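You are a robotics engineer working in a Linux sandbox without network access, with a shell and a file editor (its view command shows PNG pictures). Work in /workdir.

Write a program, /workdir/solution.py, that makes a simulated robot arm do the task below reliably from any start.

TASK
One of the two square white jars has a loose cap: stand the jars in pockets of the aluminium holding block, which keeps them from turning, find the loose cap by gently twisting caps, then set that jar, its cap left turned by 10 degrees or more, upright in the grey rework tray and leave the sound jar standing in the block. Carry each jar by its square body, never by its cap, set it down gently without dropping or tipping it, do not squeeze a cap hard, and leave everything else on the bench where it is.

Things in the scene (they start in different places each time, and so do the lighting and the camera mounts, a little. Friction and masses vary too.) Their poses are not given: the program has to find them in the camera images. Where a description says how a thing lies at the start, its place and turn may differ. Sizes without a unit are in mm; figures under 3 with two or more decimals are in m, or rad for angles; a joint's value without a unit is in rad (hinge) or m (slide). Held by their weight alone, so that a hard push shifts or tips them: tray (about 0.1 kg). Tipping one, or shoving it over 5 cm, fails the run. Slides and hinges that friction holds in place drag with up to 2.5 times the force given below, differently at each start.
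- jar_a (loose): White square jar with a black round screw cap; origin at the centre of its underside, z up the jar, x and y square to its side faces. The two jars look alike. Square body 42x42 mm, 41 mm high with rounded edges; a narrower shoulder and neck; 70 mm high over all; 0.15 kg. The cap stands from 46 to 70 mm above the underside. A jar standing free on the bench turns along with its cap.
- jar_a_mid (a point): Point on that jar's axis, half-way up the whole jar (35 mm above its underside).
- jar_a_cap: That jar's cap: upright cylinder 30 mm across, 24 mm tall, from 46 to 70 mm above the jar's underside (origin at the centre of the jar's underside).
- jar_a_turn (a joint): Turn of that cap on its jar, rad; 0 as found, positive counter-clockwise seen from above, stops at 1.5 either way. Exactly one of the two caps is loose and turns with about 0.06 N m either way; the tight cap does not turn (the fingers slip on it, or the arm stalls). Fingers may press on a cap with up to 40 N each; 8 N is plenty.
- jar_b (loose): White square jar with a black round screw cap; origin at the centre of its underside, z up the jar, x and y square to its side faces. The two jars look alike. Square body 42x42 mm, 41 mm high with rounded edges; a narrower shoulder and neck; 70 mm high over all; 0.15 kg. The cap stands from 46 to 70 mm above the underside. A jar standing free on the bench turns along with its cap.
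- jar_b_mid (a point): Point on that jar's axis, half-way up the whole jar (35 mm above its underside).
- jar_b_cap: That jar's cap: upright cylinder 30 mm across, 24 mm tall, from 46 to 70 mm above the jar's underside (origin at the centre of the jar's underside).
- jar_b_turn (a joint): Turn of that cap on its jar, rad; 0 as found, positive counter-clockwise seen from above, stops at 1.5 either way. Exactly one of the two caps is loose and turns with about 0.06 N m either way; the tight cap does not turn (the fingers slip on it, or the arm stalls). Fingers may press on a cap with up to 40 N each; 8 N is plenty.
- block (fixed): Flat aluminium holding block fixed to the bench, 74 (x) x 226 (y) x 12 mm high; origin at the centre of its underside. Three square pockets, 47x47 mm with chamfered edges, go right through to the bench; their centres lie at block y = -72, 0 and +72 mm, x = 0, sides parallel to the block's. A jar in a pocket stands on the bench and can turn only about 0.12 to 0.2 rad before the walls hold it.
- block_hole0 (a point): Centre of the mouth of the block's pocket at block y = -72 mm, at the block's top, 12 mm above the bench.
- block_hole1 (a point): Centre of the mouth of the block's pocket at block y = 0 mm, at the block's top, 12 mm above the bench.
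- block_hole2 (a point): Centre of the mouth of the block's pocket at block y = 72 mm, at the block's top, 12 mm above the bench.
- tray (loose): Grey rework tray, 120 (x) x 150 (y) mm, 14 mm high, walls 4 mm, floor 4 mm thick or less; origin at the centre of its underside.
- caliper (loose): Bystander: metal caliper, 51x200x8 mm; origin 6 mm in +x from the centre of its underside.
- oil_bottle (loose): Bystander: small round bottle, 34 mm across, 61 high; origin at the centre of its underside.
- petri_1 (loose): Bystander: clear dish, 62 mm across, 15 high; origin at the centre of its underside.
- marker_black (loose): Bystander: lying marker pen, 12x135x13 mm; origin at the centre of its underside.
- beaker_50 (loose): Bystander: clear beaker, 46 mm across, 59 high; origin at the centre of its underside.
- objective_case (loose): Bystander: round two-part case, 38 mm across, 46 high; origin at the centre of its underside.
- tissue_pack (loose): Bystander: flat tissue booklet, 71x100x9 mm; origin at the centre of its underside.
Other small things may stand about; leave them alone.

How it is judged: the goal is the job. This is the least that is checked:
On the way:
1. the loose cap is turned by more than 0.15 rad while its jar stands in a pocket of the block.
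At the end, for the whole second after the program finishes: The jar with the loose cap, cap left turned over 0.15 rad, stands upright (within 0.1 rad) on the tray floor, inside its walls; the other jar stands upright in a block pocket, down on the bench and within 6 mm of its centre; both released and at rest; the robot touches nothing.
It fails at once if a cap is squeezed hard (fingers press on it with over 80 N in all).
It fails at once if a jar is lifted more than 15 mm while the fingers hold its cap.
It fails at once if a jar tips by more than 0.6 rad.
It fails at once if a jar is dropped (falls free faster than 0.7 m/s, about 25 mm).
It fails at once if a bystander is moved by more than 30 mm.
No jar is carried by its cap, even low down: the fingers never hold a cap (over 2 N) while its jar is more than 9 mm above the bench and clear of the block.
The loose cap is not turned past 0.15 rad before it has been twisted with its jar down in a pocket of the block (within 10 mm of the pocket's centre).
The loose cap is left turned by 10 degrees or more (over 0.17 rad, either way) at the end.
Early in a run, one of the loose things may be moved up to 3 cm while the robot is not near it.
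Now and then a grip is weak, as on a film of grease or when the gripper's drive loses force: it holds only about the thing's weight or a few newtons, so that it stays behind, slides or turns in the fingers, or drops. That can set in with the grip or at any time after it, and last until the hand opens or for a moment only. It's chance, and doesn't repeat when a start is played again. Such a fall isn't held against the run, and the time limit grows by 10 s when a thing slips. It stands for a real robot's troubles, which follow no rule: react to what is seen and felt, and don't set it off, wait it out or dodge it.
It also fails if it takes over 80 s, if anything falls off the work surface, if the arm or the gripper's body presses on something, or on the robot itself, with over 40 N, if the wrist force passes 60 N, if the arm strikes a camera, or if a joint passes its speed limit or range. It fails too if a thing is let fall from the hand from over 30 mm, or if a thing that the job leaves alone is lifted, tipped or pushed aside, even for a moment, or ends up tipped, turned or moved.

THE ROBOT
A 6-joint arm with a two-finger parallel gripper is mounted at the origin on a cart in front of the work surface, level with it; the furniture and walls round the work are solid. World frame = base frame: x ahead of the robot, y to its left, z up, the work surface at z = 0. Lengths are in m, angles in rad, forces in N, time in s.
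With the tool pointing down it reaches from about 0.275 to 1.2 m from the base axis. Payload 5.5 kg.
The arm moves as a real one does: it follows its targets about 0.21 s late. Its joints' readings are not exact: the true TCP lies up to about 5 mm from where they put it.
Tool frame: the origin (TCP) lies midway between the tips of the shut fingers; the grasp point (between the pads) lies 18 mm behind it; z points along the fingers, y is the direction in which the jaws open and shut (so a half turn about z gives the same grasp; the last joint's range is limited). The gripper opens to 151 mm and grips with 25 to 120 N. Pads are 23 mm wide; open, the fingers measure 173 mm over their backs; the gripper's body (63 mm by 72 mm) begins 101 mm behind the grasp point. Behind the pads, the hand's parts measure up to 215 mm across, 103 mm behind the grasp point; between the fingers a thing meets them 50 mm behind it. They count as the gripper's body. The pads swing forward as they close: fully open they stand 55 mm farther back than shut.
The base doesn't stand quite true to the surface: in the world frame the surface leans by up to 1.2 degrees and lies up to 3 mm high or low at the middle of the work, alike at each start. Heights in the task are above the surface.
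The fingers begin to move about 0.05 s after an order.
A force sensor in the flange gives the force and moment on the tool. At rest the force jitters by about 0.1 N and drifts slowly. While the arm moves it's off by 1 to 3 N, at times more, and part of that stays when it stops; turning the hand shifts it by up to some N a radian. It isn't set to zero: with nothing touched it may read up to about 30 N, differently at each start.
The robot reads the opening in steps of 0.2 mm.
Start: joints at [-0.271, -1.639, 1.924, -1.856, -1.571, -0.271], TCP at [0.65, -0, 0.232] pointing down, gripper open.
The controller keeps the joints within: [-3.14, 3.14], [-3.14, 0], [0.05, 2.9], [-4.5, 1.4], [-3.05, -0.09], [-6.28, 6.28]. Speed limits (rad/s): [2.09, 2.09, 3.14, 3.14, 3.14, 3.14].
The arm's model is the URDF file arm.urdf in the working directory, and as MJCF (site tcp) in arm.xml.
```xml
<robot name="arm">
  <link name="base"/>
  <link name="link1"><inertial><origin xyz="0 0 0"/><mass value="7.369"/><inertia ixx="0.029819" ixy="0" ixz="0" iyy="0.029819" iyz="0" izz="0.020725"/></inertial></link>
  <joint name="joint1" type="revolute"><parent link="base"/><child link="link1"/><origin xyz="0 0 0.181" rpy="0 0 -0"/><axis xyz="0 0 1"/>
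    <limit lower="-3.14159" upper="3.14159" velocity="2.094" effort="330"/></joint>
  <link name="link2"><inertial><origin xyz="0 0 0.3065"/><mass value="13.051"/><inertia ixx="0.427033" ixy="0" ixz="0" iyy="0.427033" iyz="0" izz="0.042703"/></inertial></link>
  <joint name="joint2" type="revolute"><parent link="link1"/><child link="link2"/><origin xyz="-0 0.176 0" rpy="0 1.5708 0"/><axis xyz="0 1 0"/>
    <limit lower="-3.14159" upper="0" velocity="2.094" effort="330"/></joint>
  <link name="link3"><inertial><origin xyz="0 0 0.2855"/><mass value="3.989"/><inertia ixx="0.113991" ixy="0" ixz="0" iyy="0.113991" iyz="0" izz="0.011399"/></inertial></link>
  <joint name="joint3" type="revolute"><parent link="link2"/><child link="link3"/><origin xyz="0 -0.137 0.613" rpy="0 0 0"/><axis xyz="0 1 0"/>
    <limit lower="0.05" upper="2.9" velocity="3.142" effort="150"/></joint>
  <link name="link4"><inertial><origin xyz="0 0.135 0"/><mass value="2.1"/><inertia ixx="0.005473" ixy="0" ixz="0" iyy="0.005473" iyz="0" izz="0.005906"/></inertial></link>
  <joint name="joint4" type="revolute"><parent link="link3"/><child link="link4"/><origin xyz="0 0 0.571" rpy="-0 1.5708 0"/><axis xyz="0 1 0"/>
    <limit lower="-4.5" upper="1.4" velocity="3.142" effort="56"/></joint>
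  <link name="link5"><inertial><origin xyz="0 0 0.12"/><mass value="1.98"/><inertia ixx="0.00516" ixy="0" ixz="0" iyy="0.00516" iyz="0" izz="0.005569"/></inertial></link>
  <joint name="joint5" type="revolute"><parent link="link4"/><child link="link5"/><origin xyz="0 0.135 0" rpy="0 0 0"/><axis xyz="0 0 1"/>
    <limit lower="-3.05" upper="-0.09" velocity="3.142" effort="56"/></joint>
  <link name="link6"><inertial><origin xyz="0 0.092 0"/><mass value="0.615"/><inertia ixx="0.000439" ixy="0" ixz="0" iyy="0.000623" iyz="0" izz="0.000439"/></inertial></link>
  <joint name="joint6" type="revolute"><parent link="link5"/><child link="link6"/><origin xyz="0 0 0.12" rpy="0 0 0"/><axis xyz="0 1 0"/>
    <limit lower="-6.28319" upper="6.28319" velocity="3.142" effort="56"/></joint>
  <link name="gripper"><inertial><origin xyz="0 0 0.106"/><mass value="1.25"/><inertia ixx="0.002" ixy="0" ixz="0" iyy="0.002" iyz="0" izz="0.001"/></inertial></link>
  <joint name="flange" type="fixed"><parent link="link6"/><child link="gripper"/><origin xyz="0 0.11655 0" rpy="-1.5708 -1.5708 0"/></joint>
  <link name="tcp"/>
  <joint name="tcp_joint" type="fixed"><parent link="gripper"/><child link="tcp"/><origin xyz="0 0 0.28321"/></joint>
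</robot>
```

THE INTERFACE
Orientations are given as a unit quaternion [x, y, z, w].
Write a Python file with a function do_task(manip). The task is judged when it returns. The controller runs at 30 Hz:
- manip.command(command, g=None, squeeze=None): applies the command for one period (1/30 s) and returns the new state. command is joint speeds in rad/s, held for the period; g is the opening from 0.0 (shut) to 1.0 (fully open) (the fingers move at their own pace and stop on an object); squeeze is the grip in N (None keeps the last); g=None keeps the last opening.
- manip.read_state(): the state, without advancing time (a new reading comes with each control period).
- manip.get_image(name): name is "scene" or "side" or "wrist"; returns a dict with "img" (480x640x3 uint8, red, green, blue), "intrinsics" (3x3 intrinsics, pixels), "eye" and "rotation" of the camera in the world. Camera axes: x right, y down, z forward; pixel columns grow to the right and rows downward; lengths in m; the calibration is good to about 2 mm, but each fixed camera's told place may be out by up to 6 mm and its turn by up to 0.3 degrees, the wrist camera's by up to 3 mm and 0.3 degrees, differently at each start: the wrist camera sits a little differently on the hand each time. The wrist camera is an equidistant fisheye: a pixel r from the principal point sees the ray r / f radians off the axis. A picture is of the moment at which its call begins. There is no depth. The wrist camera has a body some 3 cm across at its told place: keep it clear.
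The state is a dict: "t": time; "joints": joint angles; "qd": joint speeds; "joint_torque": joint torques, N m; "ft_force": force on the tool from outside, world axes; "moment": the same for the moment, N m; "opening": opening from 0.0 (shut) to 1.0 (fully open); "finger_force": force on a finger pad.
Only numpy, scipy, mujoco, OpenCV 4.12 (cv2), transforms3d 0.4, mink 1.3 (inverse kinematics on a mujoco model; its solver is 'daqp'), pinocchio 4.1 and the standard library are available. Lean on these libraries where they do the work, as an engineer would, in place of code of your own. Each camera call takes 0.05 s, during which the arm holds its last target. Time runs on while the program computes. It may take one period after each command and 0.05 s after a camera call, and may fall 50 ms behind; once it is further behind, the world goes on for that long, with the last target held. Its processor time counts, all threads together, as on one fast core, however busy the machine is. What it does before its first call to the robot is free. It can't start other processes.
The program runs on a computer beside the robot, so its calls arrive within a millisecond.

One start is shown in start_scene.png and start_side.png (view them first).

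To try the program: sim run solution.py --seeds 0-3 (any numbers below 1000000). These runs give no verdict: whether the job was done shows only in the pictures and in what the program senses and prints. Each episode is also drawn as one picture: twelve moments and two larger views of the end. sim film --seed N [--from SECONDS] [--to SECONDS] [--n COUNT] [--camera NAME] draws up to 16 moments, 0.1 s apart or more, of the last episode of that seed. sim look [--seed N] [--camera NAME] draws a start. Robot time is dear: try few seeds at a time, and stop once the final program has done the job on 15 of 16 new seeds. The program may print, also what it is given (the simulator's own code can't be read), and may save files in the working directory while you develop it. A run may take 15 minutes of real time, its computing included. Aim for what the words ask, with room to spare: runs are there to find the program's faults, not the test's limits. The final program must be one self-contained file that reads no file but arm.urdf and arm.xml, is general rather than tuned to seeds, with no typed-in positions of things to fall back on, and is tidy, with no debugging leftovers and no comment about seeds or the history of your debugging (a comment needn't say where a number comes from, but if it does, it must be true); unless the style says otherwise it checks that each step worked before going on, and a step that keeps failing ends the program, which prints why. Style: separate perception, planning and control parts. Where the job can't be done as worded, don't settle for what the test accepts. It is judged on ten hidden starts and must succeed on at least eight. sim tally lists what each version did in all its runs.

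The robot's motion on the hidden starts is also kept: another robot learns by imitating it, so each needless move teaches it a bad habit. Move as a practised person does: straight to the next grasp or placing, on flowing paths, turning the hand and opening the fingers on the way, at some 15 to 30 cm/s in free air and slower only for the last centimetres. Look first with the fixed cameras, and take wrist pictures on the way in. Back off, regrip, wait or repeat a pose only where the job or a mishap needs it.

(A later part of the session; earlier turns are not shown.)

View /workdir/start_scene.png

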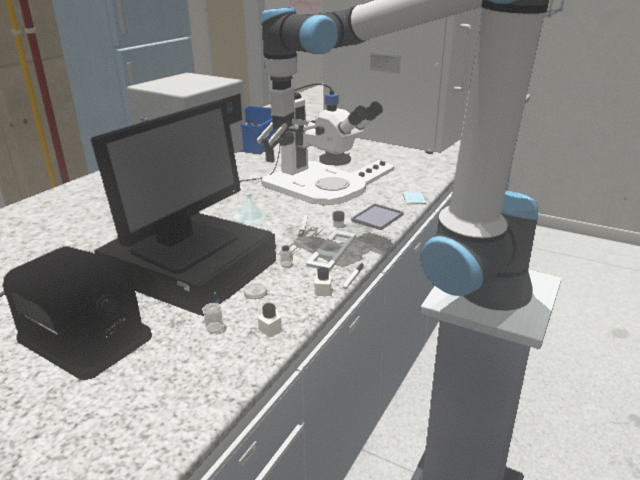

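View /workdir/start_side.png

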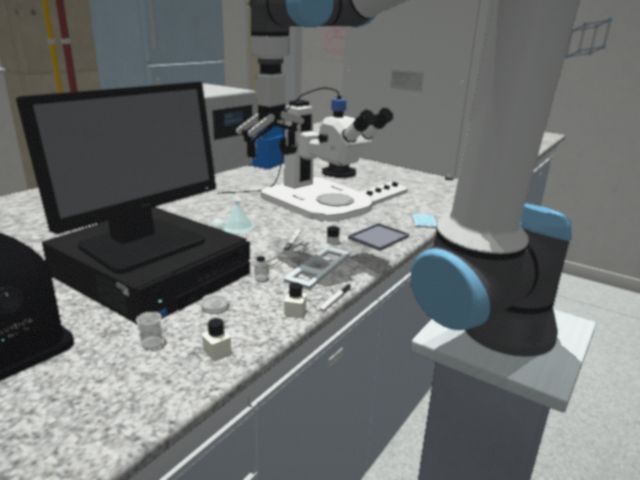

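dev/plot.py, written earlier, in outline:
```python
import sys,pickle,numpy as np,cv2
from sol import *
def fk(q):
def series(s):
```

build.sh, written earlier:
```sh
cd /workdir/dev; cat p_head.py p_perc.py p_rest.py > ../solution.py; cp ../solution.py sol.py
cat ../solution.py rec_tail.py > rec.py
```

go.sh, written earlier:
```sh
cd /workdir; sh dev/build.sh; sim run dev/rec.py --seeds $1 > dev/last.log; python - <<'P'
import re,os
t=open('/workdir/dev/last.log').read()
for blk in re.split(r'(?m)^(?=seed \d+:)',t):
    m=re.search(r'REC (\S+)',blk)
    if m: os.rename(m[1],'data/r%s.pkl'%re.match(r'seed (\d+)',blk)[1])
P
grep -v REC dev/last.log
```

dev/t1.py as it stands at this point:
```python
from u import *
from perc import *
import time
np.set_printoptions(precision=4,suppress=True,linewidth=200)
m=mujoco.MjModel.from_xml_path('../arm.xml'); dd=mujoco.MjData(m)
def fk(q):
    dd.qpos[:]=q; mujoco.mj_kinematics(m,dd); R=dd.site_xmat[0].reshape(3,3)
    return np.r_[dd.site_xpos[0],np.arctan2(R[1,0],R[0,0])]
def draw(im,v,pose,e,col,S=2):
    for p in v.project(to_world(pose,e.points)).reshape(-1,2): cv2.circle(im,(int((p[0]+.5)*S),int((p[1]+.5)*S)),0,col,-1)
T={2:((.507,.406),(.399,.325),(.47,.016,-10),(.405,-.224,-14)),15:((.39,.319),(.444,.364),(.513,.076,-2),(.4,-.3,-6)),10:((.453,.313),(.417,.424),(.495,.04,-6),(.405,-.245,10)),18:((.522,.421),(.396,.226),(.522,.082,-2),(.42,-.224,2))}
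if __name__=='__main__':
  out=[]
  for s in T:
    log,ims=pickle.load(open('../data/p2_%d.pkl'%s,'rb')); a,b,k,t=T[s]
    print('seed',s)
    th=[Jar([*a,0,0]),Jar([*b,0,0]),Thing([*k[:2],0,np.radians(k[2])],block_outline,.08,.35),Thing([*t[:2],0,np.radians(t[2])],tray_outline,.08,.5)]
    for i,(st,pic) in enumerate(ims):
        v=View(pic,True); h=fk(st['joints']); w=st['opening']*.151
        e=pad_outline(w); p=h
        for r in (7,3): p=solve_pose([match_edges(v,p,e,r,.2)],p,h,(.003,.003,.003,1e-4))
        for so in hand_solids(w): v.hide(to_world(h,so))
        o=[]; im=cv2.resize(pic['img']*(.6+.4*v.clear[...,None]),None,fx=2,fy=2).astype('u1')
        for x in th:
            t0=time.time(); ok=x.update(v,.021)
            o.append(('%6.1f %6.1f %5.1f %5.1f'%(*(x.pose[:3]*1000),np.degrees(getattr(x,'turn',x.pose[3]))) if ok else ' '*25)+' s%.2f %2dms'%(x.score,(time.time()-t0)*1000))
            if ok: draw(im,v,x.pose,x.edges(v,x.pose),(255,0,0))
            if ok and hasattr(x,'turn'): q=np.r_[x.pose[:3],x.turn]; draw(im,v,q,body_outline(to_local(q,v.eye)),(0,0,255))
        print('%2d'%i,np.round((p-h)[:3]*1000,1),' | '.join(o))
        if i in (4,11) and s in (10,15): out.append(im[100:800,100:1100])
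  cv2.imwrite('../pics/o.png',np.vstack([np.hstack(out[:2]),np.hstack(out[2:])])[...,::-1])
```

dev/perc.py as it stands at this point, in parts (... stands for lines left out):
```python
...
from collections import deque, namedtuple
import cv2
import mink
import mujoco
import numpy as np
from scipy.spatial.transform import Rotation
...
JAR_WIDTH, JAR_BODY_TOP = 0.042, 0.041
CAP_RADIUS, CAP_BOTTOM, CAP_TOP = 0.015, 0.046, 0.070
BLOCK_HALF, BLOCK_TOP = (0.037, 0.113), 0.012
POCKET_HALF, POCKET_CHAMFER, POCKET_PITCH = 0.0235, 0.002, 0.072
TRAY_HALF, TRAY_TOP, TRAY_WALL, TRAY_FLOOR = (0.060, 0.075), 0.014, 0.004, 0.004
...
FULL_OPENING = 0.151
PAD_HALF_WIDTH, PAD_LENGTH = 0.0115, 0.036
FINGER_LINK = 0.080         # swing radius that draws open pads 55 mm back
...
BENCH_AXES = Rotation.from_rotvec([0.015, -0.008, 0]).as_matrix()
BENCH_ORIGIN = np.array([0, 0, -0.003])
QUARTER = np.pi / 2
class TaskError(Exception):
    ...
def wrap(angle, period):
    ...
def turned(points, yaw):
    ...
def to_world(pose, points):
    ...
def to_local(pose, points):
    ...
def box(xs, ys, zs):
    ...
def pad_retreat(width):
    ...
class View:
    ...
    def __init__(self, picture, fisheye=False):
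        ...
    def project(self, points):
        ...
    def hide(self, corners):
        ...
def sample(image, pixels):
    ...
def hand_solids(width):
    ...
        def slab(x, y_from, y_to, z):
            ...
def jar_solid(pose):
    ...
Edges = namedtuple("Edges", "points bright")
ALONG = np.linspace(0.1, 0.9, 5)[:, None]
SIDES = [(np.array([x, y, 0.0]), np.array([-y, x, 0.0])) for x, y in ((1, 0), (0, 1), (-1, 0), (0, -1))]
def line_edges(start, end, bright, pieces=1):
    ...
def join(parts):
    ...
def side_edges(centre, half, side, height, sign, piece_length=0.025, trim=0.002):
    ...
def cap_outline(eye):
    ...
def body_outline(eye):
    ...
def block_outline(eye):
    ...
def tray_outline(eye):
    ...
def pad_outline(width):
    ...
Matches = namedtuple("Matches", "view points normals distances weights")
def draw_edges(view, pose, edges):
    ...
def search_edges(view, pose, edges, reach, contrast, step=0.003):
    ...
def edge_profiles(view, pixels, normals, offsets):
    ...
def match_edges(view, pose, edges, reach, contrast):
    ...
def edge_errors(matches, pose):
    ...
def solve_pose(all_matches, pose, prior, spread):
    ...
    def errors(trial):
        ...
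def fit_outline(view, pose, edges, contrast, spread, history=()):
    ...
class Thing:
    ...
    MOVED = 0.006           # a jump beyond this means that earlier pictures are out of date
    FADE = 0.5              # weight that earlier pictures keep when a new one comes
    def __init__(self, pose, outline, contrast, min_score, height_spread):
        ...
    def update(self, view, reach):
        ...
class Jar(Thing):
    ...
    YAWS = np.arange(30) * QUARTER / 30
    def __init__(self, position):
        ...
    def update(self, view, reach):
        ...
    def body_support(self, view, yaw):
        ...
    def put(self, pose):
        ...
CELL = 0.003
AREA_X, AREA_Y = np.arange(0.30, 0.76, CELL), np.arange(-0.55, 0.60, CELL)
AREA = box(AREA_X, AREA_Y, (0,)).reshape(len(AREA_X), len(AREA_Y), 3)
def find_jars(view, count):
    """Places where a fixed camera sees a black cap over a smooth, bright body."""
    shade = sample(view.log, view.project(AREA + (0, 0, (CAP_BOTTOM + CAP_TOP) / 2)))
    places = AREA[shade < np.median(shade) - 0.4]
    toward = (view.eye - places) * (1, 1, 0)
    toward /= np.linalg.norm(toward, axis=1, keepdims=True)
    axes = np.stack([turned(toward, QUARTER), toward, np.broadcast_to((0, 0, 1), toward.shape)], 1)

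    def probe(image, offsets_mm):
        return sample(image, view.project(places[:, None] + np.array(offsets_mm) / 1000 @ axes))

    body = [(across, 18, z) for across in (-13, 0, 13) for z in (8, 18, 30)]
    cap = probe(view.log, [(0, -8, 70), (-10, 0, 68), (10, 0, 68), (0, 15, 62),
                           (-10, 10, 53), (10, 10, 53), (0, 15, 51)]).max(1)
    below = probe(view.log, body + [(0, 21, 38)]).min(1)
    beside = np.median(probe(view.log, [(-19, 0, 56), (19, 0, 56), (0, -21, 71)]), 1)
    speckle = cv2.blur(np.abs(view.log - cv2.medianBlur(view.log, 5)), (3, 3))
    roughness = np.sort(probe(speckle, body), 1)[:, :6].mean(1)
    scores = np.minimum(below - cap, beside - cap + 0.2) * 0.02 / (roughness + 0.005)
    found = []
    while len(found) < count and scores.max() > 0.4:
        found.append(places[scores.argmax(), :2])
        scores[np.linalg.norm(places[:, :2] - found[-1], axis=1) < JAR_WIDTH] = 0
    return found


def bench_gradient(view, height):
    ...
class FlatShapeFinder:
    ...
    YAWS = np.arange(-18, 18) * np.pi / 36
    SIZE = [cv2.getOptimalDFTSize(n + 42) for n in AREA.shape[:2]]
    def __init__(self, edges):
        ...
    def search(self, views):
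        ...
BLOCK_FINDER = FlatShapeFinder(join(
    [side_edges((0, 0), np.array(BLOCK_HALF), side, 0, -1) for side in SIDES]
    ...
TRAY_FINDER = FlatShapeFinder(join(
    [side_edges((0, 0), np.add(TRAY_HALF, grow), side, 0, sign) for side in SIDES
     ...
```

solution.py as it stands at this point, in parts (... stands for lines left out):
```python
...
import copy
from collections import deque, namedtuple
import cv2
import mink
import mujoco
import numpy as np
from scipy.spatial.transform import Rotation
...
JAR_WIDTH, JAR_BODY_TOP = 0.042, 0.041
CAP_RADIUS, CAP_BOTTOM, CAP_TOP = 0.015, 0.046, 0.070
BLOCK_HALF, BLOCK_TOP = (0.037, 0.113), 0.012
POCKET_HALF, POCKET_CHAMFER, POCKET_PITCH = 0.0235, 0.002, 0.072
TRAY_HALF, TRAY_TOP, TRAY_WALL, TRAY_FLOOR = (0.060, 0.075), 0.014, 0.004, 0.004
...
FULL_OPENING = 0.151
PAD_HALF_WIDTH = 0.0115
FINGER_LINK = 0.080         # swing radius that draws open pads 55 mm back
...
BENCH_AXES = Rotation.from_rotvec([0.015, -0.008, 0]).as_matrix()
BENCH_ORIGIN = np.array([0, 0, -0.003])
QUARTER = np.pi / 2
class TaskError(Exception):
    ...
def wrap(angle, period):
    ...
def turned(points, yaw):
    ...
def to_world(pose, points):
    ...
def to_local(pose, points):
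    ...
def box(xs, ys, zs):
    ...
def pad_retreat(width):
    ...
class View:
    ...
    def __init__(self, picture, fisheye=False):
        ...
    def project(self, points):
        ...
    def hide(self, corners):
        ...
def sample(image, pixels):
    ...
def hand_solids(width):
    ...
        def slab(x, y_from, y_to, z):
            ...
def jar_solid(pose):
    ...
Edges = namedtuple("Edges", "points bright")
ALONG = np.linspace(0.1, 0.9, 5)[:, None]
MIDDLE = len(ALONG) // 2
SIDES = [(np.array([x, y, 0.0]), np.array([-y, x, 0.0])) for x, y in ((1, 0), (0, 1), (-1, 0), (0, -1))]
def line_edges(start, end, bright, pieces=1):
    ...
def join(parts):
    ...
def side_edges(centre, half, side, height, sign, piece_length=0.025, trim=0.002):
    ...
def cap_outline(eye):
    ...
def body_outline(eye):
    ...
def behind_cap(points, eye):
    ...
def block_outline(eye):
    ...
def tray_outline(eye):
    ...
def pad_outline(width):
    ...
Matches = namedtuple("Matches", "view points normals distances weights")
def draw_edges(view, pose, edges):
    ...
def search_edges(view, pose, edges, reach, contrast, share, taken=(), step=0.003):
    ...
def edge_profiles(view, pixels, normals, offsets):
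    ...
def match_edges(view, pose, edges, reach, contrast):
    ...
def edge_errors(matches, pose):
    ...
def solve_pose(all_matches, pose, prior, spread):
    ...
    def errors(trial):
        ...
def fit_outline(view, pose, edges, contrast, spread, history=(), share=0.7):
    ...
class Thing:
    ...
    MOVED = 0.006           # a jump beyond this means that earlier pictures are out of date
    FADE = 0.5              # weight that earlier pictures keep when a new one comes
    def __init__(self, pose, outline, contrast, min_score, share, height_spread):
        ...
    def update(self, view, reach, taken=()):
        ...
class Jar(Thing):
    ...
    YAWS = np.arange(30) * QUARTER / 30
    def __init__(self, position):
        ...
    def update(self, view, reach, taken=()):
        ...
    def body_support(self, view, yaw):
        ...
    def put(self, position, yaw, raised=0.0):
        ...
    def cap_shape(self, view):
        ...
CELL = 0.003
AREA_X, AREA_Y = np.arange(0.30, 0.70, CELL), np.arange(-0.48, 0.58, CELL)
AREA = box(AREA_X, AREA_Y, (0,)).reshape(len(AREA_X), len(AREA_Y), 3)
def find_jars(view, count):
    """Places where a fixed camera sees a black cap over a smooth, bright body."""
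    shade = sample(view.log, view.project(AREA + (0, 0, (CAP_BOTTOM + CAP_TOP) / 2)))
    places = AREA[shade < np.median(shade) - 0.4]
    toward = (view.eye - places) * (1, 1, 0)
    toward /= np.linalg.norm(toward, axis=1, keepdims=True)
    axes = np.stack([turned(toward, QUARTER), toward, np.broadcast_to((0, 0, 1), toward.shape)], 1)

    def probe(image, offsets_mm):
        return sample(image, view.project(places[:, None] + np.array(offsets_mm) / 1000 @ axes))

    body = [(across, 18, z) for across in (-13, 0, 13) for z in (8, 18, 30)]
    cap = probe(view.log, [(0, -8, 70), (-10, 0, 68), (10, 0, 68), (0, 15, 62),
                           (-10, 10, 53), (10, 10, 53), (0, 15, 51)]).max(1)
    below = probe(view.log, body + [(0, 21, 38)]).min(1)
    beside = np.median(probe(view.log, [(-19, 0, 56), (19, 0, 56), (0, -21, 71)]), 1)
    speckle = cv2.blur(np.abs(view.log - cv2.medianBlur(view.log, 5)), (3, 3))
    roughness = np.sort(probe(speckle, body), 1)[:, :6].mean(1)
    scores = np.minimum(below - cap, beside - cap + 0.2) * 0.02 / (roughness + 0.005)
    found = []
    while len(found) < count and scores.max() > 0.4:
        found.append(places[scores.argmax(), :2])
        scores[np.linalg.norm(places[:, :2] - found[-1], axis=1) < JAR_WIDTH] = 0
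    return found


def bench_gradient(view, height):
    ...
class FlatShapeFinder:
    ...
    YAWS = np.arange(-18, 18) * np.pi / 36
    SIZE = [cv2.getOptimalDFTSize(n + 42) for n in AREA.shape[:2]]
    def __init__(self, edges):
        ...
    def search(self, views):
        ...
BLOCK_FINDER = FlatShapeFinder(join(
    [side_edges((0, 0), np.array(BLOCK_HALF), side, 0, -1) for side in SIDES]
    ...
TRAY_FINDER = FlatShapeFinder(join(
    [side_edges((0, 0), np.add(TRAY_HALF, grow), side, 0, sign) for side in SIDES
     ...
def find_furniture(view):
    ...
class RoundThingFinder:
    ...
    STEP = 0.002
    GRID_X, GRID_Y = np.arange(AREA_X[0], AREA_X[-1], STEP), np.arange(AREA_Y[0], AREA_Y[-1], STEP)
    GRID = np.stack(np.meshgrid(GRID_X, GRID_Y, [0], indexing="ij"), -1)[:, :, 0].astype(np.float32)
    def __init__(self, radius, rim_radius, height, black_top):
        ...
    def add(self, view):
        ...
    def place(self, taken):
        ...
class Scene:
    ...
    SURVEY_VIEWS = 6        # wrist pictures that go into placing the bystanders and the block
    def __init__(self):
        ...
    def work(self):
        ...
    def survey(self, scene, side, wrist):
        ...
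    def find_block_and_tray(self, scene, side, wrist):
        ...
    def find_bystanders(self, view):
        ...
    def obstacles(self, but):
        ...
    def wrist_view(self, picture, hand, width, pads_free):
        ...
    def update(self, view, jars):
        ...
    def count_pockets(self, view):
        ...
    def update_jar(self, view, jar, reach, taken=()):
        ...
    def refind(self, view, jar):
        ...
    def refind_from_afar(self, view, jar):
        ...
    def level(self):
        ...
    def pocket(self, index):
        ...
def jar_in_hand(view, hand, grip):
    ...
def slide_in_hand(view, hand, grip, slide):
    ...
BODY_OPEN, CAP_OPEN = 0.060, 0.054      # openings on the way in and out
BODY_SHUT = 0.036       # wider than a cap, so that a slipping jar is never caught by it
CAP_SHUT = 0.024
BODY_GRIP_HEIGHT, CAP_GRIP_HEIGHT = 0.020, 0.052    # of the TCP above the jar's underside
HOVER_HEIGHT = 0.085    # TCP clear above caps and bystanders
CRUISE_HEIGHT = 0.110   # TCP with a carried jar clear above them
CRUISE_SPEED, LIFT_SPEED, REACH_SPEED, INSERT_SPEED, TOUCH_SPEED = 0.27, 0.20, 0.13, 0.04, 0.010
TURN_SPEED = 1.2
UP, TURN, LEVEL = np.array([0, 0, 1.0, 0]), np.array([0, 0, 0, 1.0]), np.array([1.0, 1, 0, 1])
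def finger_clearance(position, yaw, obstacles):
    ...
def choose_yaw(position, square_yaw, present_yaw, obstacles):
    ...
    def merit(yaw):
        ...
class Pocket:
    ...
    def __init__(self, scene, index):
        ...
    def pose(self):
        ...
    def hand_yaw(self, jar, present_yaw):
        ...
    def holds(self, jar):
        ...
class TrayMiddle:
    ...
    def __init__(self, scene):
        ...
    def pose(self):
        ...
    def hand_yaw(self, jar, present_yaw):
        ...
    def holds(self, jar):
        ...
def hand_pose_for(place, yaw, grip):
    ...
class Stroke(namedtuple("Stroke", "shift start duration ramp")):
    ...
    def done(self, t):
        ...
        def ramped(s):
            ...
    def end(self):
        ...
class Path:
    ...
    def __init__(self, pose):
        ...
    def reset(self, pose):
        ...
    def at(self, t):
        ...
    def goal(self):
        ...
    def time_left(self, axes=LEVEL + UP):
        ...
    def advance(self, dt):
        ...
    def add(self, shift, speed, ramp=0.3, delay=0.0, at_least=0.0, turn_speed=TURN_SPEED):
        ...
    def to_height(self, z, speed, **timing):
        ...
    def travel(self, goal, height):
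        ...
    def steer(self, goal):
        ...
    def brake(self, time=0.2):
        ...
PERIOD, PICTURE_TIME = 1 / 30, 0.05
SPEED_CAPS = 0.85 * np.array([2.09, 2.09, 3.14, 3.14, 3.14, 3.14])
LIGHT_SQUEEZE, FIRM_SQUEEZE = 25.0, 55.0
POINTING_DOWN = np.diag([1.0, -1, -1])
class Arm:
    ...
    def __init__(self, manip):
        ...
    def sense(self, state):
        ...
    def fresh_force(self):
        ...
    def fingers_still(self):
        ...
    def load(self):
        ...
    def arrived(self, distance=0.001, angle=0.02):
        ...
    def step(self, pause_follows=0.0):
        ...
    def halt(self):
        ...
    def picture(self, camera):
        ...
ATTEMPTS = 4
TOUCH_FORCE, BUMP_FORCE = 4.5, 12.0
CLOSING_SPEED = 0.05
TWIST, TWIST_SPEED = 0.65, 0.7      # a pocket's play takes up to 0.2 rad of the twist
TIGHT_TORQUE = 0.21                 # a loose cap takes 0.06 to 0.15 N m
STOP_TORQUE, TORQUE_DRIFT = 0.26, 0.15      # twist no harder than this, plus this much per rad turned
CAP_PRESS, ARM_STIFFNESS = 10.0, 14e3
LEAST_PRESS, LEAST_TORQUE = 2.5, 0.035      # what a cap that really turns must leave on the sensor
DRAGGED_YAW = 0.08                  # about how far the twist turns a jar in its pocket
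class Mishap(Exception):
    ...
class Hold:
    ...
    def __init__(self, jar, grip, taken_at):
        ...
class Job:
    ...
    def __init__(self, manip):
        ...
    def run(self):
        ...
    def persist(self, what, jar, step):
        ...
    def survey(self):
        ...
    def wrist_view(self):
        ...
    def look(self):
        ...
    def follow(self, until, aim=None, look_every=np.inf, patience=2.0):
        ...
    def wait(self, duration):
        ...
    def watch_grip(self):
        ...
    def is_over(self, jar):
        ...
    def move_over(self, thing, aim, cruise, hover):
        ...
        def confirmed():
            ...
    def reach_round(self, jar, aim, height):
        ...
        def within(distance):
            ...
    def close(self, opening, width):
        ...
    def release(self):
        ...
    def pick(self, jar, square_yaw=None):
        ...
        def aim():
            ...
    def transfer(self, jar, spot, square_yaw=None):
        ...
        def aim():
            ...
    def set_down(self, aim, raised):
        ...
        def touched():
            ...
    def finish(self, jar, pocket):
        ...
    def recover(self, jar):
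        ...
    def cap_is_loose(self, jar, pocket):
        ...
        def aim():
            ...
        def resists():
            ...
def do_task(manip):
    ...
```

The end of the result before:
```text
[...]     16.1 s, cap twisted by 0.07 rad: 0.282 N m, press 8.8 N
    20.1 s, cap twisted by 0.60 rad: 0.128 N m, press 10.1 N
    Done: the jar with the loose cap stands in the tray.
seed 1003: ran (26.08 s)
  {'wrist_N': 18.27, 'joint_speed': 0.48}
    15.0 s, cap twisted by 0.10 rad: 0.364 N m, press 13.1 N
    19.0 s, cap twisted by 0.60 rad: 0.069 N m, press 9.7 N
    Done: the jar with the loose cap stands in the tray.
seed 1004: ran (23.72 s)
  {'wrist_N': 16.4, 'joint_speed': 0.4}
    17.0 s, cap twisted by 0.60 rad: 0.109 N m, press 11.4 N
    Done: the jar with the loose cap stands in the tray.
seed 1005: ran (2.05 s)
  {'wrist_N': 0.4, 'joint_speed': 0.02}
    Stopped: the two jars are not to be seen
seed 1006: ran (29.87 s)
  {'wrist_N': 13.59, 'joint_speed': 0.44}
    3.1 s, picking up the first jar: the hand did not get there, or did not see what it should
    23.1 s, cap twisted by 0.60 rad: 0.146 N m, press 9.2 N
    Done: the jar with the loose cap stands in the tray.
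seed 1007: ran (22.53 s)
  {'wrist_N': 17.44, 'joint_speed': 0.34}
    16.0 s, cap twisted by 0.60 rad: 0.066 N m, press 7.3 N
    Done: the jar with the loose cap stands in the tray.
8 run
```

```bash
cd /workdir/dev; sh go.sh 1005,1006 >/dev/null; cat > js.py <<'E'
import sol,inspect,pickle,numpy as np,cv2
np.set_printoptions(precision=3,suppress=True,linewidth=200)
src=inspect.getsource(sol.find_jars).replace("found.append(places[scores.argmax(), :2])","i=scores.argmax(); found.append(places[i, :2]); print('  ',places[i,:2],np.array([scores[i],below[i]-cap[i],beside[i]-cap[i],roughness[i]]))").replace("> 0.4:","> 0.1:")
ns=dict(vars(sol)); exec(src,ns); T=[]
for s in (1005,1006):
    log,ims=pickle.load(open('../data/r%d.pkl'%s,'rb')); row=[]
    for n in ('scene','side'):
        p=[p for k,_,p in ims if k==n][0]; print(s,n); ns['find_jars'](sol.View(p),5)
        row.append(cv2.resize(p['img'][190:380,170:420] if n=='scene' else p['img'][210:400,140:390],None,fx=3.6,fy=3.6,interpolation=cv2.INTER_CUBIC))
    T.append(np.hstack(row))
cv2.imwrite('../pics/o.png',np.vstack(T)[...,::-1])
W=[p['img'] for k,s,p in ims if k=='wrist'][1:13]
cv2.imwrite('../pics/g.png',np.vstack([np.hstack([w[:380] for w in W[i:i+3]]) for i in range(0,12,3)])[...,::-1])
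E
python js.py
```

View /workdir/pics/o.png

View /workdir/pics/g.png

```text
1005 scene
   [0.42  0.372] [0.817 0.551 0.807 0.008]
   [ 0.567 -0.099] [0.347 0.436 0.599 0.02 ]
   [0.579 0.42 ] [0.211 0.85  0.125 0.026]
   [0.432 0.192] [0.207 0.394 0.018 0.016]
   [0.576 0.354] [0.197 0.918 0.014 0.017]
1005 side
   [0.417 0.384] [1.881 0.707 0.755 0.003]
   [ 0.552 -0.078] [0.481 0.55  0.759 0.018]
   [0.564 0.363] [0.409 1.186 0.031 0.006]
   [0.564 0.297] [0.285 1.411 0.053 0.013]
   [ 0.528 -0.042] [0.252 0.249 0.266 0.015]
1006 scene
   [0.429 0.348] [1.292 0.834 1.137 0.008]
   [ 0.522 -0.144] [0.63  0.763 0.92  0.019]
   [0.411 0.069] [0.301 0.313 0.106 0.015]
   [0.57  0.363] [0.235 1.453 0.012 0.013]
   [0.588 0.495] [0.23  1.331 0.037 0.016]
1006 side
   [0.429 0.351] [1.248 0.552 0.902 0.004]
   [ 0.513 -0.132] [0.595 0.462 0.642 0.011]
   [0.561 0.354] [0.41  1.403 0.024 0.006]
   [0.402 0.078] [0.391 0.307 0.087 0.01 ]
   [0.588 0.417] [0.358 0.726 0.108 0.012]
```

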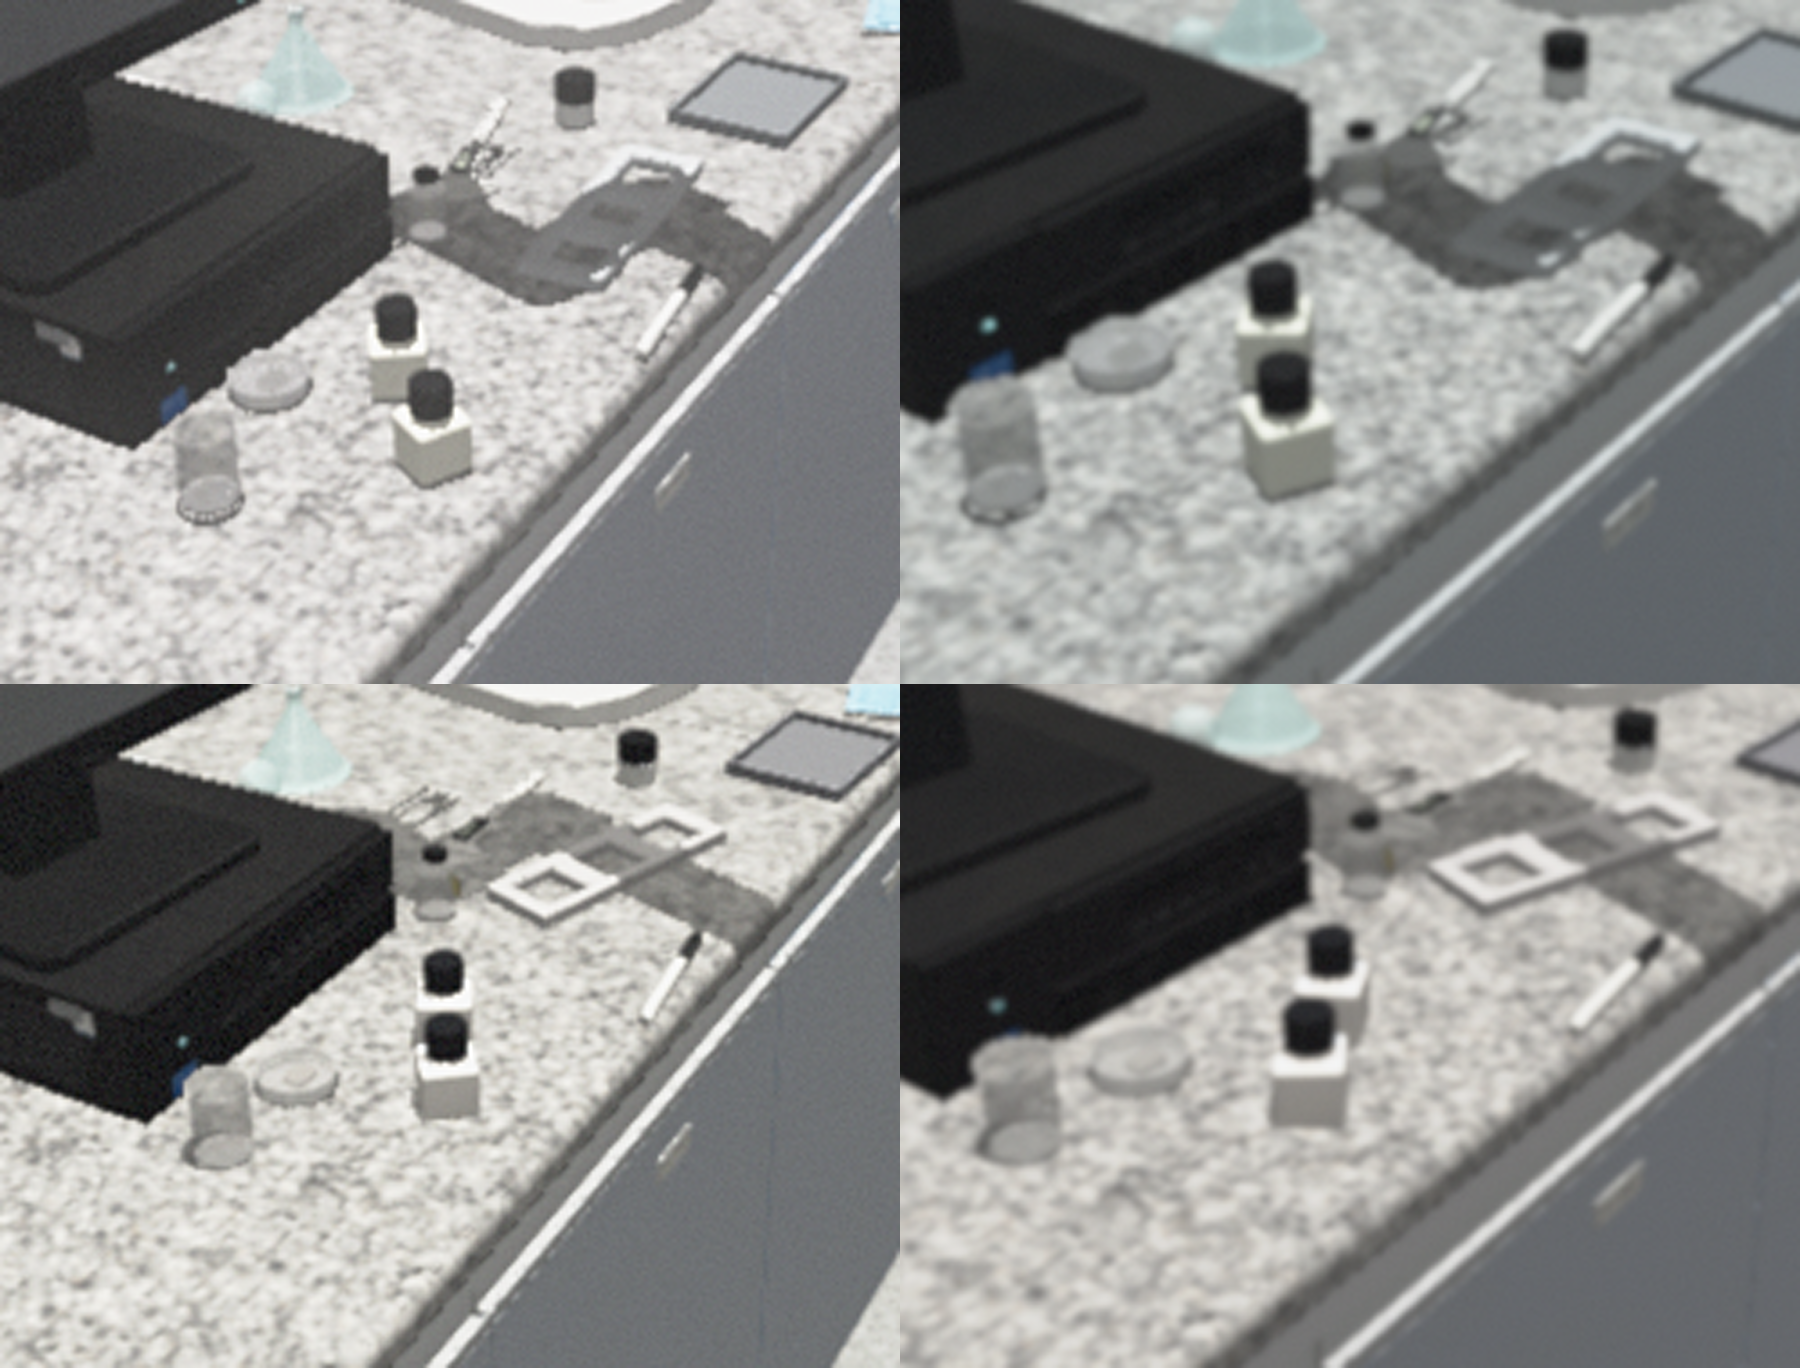

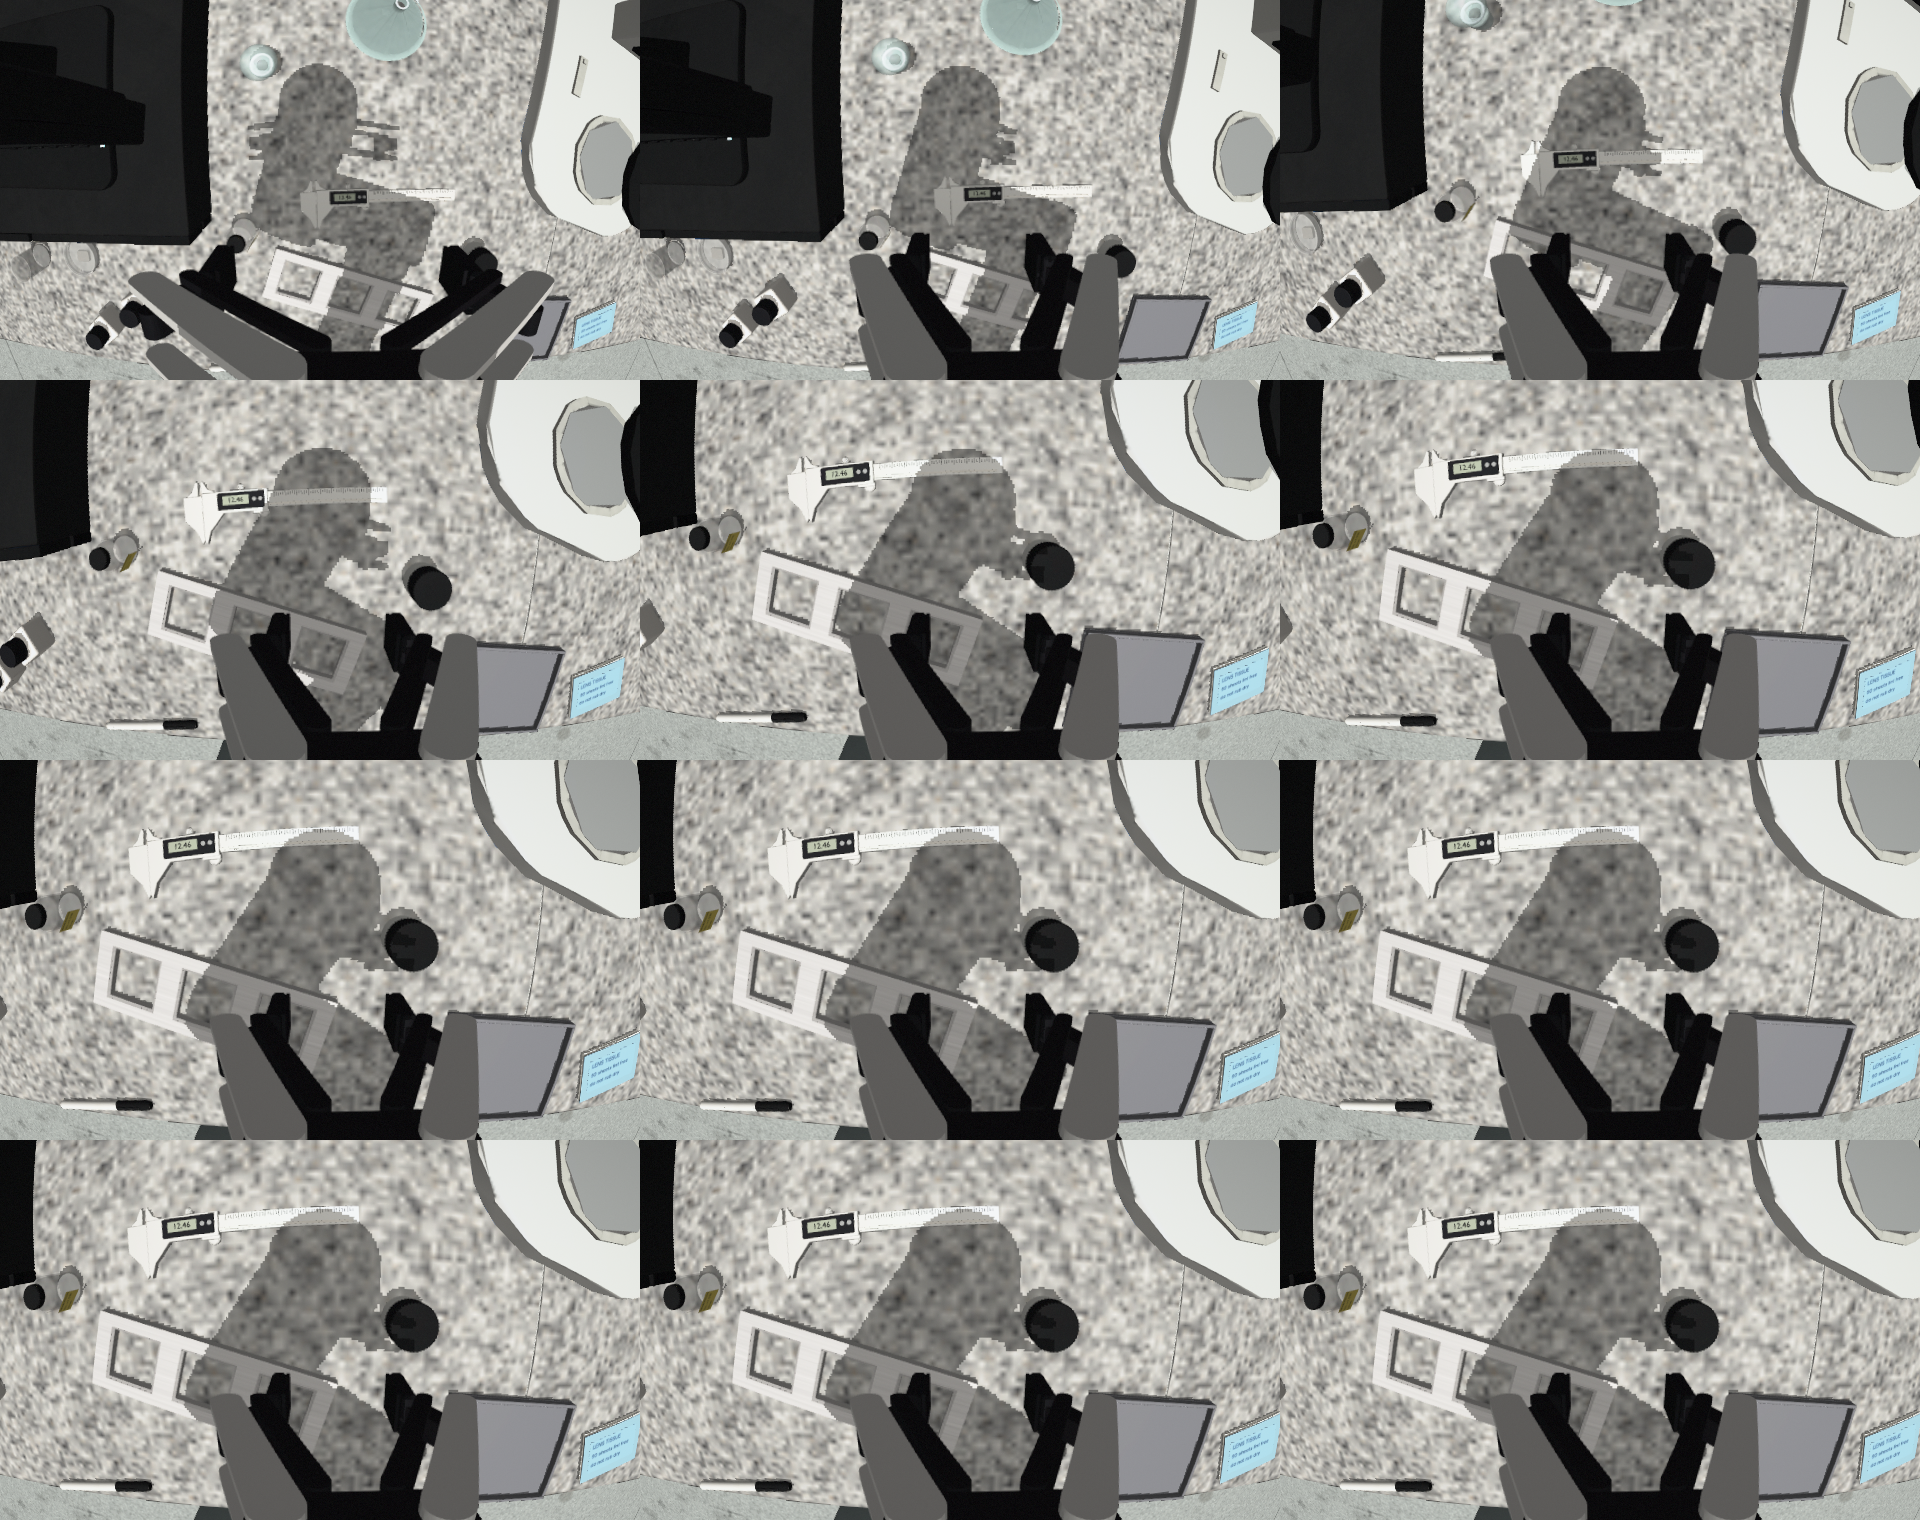

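```bash
cd /workdir/dev; python - <<'E'
def sub(t,a,b):
    assert a in t, a
    return t.replace(a,b)
p=open('p_perc.py').read()
p=sub(p,'''    """Places where a fixed camera sees a black cap over a smooth, bright body."""''','''    """Likely places of jars in a fixed camera's picture, best first.

    A black cap over a smooth, bright body is the best sign. A cap alone counts
    too, because one jar can hide the other's body.
    """''')
p=sub(p,'''    found = []
    while len(found) < count and scores.max() > 0.4:''','''    scores = np.maximum(scores, 0.35 * (beside - cap))
    found = []
    while len(found) < count and scores.max() > 0.12:''')
open('p_perc.py','w').write(p)
E
sh build.sh; cat > t11.py <<'E'
from plot import *
import glob,re
np.set_printoptions(precision=3,suppress=True,linewidth=200)
for s in (1005,1006,1,3,8,9,12,15,17,21,22):
    log,ims=pickle.load(open('../data/r%d.pkl'%s,'rb'))
    C=find_jars(View([p for k,_,p in ims if k=='scene'][0]),5); print(s)
    W=[(st,p) for k,st,p in ims if k=='wrist'][1:7]; sc=Scene()
    V=[sc.wrist_view(p,fk(st['joints'])[0],st['opening']*.151,False) for st,p in W]
    for n,c in enumerate(C):
        o=[]
        for v in V:
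            j=Jar(c)
            if j.update(v,.039,[C[0]] if n else []): h,m_=j.cap_shape(v); o.append('d%2.0f h%4.0f m%.2f b%.1f'%(np.linalg.norm(j.pose[:2]-c)*1000,h*1000,m_,j.votes.max()))
            else: o.append('-'.ljust(20))
        print('  ',c,' | '.join(o))
E
python t11.py
```

```text
1005
   [0.42  0.372] 
   [0.492 0.303] 
   [ 0.567 -0.099] 
   [0.642 0.117] 
   [0.579 0.42 ] 
1006
   [0.429 0.348] d16 h  -4 m0.13 b2.4 | d15 h  -3 m0.13 b2.1 | d16 h  -1 m0.15 b2.4 | -                    | -                    | -                   
   [ 0.522 -0.144] -                    | -                    | -                    | -                    | -                    | -                   
   [0.477 0.276] d14 h  -4 m0.14 b0.7 | d14 h  -3 m0.17 b2.5 | d15 h  -2 m0.13 b2.5 | d16 h  -2 m0.13 b2.9 | -                    | -                   
   [0.411 0.069] -                    | -                    | -                    | -                    | -                    | -                   
   [0.57  0.363] -                    | -                    | -                    | -                    | -                    | -                   
1
   [0.456 0.216] -                    | d14 h  -2 m0.19 b0.9 | d14 h  -1 m0.14 b0.3 | -                    | d15 h  -0 m0.13 b1.4 | d15 h   2 m0.17 b1.9
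   [0.462 0.429] d 8 h   4 m0.17 b2.1 | d 8 h   4 m0.22 b2.1 | d 7 h   3 m0.14 b1.9 | d 8 h   3 m0.16 b1.9 | d 8 h   3 m0.22 b1.8 | d 8 h   3 m0.23 b1.8
   [0.573 0.435] -                    | -                    | -                    | -                    | -                    | -                   
   [0.57  0.363] -                    | -                    | -                    | -                    | -                    | -                   
   [ 0.669 -0.057] -                    | -                    | -                    | -                    | -                    | -                   
3
   [0.399 0.297] d 3 h   5 m0.22 b2.1 | d 3 h   3 m0.32 b2.4 | d 2 h   0 m0.19 b2.1 | d 1 h   2 m0.24 b2.5 | d 1 h   1 m0.17 b2.4 | d 1 h   1 m0.21 b1.1
   [0.471 0.351] d 1 h   5 m0.32 b2.6 | d 1 h   4 m0.24 b2.6 | d 1 h   1 m0.21 b2.5 | d 1 h   1 m0.16 b2.3 | d 2 h   2 m0.24 b2.5 | d 3 h   4 m0.27 b2.2
   [ 0.549 -0.075] d46 h  39 m0.30 b0.6 | d50 h  12 m0.29 b0.2 | d46 h  32 m0.29 b0.4 | d38 h  24 m0.39 b0.6 | d28 h  14 m0.37 b0.6 | d21 h   9 m0.38 b0.6
   [0.576 0.297] -                    | -                    | -                    | -                    | -                    | -                   
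   [0.582 0.429] -                    | -                    | -                    | -                    | -                    | -                   
8
   [0.453 0.417] d 7 h  -0 m0.13 b2.6 | d 7 h   0 m0.12 b2.6 | d19 h   0 m0.10 b2.5 | d19 h   0 m0.16 b2.1 | d19 h  -0 m0.16 b2.0 | d19 h   1 m0.18 b2.0
   [0.459 0.234] -                    | d 5 h   0 m0.16 b2.3 | d 6 h  -3 m0.14 b1.7 | -                    | -                    | d 6 h  -1 m0.17 b1.0
   [ 0.531 -0.126] -                    | -                    | d32 h  24 m0.40 b0.8 | d27 h  16 m0.41 b0.5 | d22 h   9 m0.44 b0.2 | -                   
   [0.582 0.342] -                    | -                    | -                    | -                    | -                    | -                   
   [0.585 0.414] -                    | -                    | -                    | -                    | -                    | -                   
9
   [0.435 0.438] d16 h   2 m0.18 b2.2 | d15 h   3 m0.25 b2.1 | d12 h   1 m0.14 b1.9 | d13 h   1 m0.17 b1.8 | d14 h   1 m0.19 b1.8 | d14 h   1 m0.22 b1.7
   [0.393 0.276] d19 h   3 m0.16 b0.5 | d18 h   2 m0.22 b2.4 | d17 h  -1 m0.16 b2.2 | d17 h  -3 m0.24 b1.7 | -                    | d16 h   2 m0.12 b1.3
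   [ 0.519 -0.135] -                    | -                    | -                    | -                    | d53 h   4 m0.31 b0.4 | -                   
   [0.63  0.135] -                    | -                    | -                    | -                    | -                    | -                   
   [0.567 0.363] -                    | -                    | -                    | -                    | -                    | -                   
12
   [0.402 0.42 ] d10 h   3 m0.11 b2.8 | d10 h   2 m0.14 b2.7 | d 9 h   3 m0.15 b2.6 | d 9 h   2 m0.15 b2.5 | d 8 h   3 m0.23 b2.4 | d 7 h   2 m0.16 b1.9
   [0.477 0.321] d 9 h   4 m0.13 b2.6 | d 9 h   4 m0.11 b2.6 | d 8 h   2 m0.15 b2.5 | d 8 h   2 m0.14 b2.5 | d 7 h   0 m0.15 b1.4 | d 6 h  -0 m0.19 b1.1
   [0.633 0.489] -                    | -                    | -                    | -                    | -                    | -                   
   [0.573 0.291] -                    | -                    | -                    | -                    | -                    | -                   
   [ 0.534 -0.066] d49 h  40 m0.33 b0.6 | -                    | d45 h  37 m0.31 b0.7 | d40 h  28 m0.43 b0.7 | d35 h  18 m0.47 b0.6 | -                   
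15
   [0.441 0.372] d15 h   5 m0.17 b2.4 | d14 h   4 m0.13 b2.3 | d13 h  -2 m0.27 b1.6 | d13 h  -8 m0.43 b1.4 | d13 h  -8 m0.61 b0.6 | d11 h -21 m0.78 b0.7
   [0.387 0.327] d13 h   4 m0.14 b2.1 | d12 h   2 m0.11 b2.3 | d12 h  -8 m0.22 b1.9 | d27 h -19 m0.44 b1.0 | -                    | d28 h  -5 m0.43 b0.7
   [ 0.555 -0.12 ] -                    | -                    | -                    | d57 h  -7 m0.64 b0.5 | -                    | -                   
   [0.624 0.132] -                    | -                    | -                    | -                    | -                    | -                   
   [0.558 0.297] -                    | -                    | -                    | -                    | -                    | -                   
17
   [0.399 0.348] d 7 h   3 m0.13 b1.8 | d 6 h   3 m0.12 b1.8 | d 6 h   2 m0.14 b1.6 | d 5 h   2 m0.13 b1.7 | d 5 h   2 m0.15 b1.3 | d 5 h   2 m0.14 b1.7
   [0.423 0.249] -                    | d 5 h   1 m0.17 b2.3 | d 5 h   2 m0.23 b2.2 | -                    | -                    | d 6 h   1 m0.20 b2.0
   [ 0.552 -0.069] -                    | -                    | -                    | d44 h  24 m0.41 b0.6 | -                    | -                   
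   [0.645 0.129] -                    | -                    | -                    | d42 h   7 m0.81 b0.2 | -                    | -                   
   [0.579 0.381] -                    | -                    | -                    | -                    | -                    | -                   
21
   [0.435 0.309] d 4 h   1 m0.15 b2.4 | d 4 h   2 m0.13 b2.2 | d 4 h  -1 m0.13 b1.5 | d 3 h   0 m0.16 b1.2 | d 3 h   1 m0.10 b0.9 | -                   
   [0.513 0.348] d 5 h   2 m0.15 b2.5 | d 4 h   0 m0.15 b2.5 | d 4 h  -0 m0.13 b2.4 | d 3 h  -1 m0.12 b1.6 | d 3 h  -0 m0.19 b2.4 | d 2 h   0 m0.13 b2.3
   [ 0.549 -0.12 ] d56 h  18 m0.24 b0.2 | d55 h  32 m0.39 b0.3 | d51 h  31 m0.37 b0.6 | d44 h  24 m0.42 b0.5 | d35 h   7 m0.41 b0.6 | -                   
   [0.579 0.369] -                    | -                    | -                    | -                    | -                    | -                   
   [0.645 0.123] -                    | -                    | -                    | -                    | -                    | -                   
22
   [0.435 0.396] d21 h  -0 m0.10 b2.3 | d21 h  -1 m0.13 b2.3 | d21 h  -2 m0.09 b2.3 | d20 h  -2 m0.11 b1.8 | d19 h  -2 m0.12 b1.9 | d19 h  -1 m0.17 b1.7
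   [0.375 0.312] d22 h  -2 m0.12 b1.9 | d22 h  -1 m0.11 b2.3 | d21 h  -3 m0.17 b2.3 | d20 h  -2 m0.10 b0.4 | -                    | d19 h  -1 m0.15 b1.4
   [ 0.492 -0.087] -                    | -                    | -                    | -                    | d59 h  20 m0.41 b0.5 | -                   
   [0.621 0.138] -                    | -                    | -                    | -                    | -                    | -                   
   [0.561 0.384] -                    | -                    | -                    | -                    | -                    | -
```

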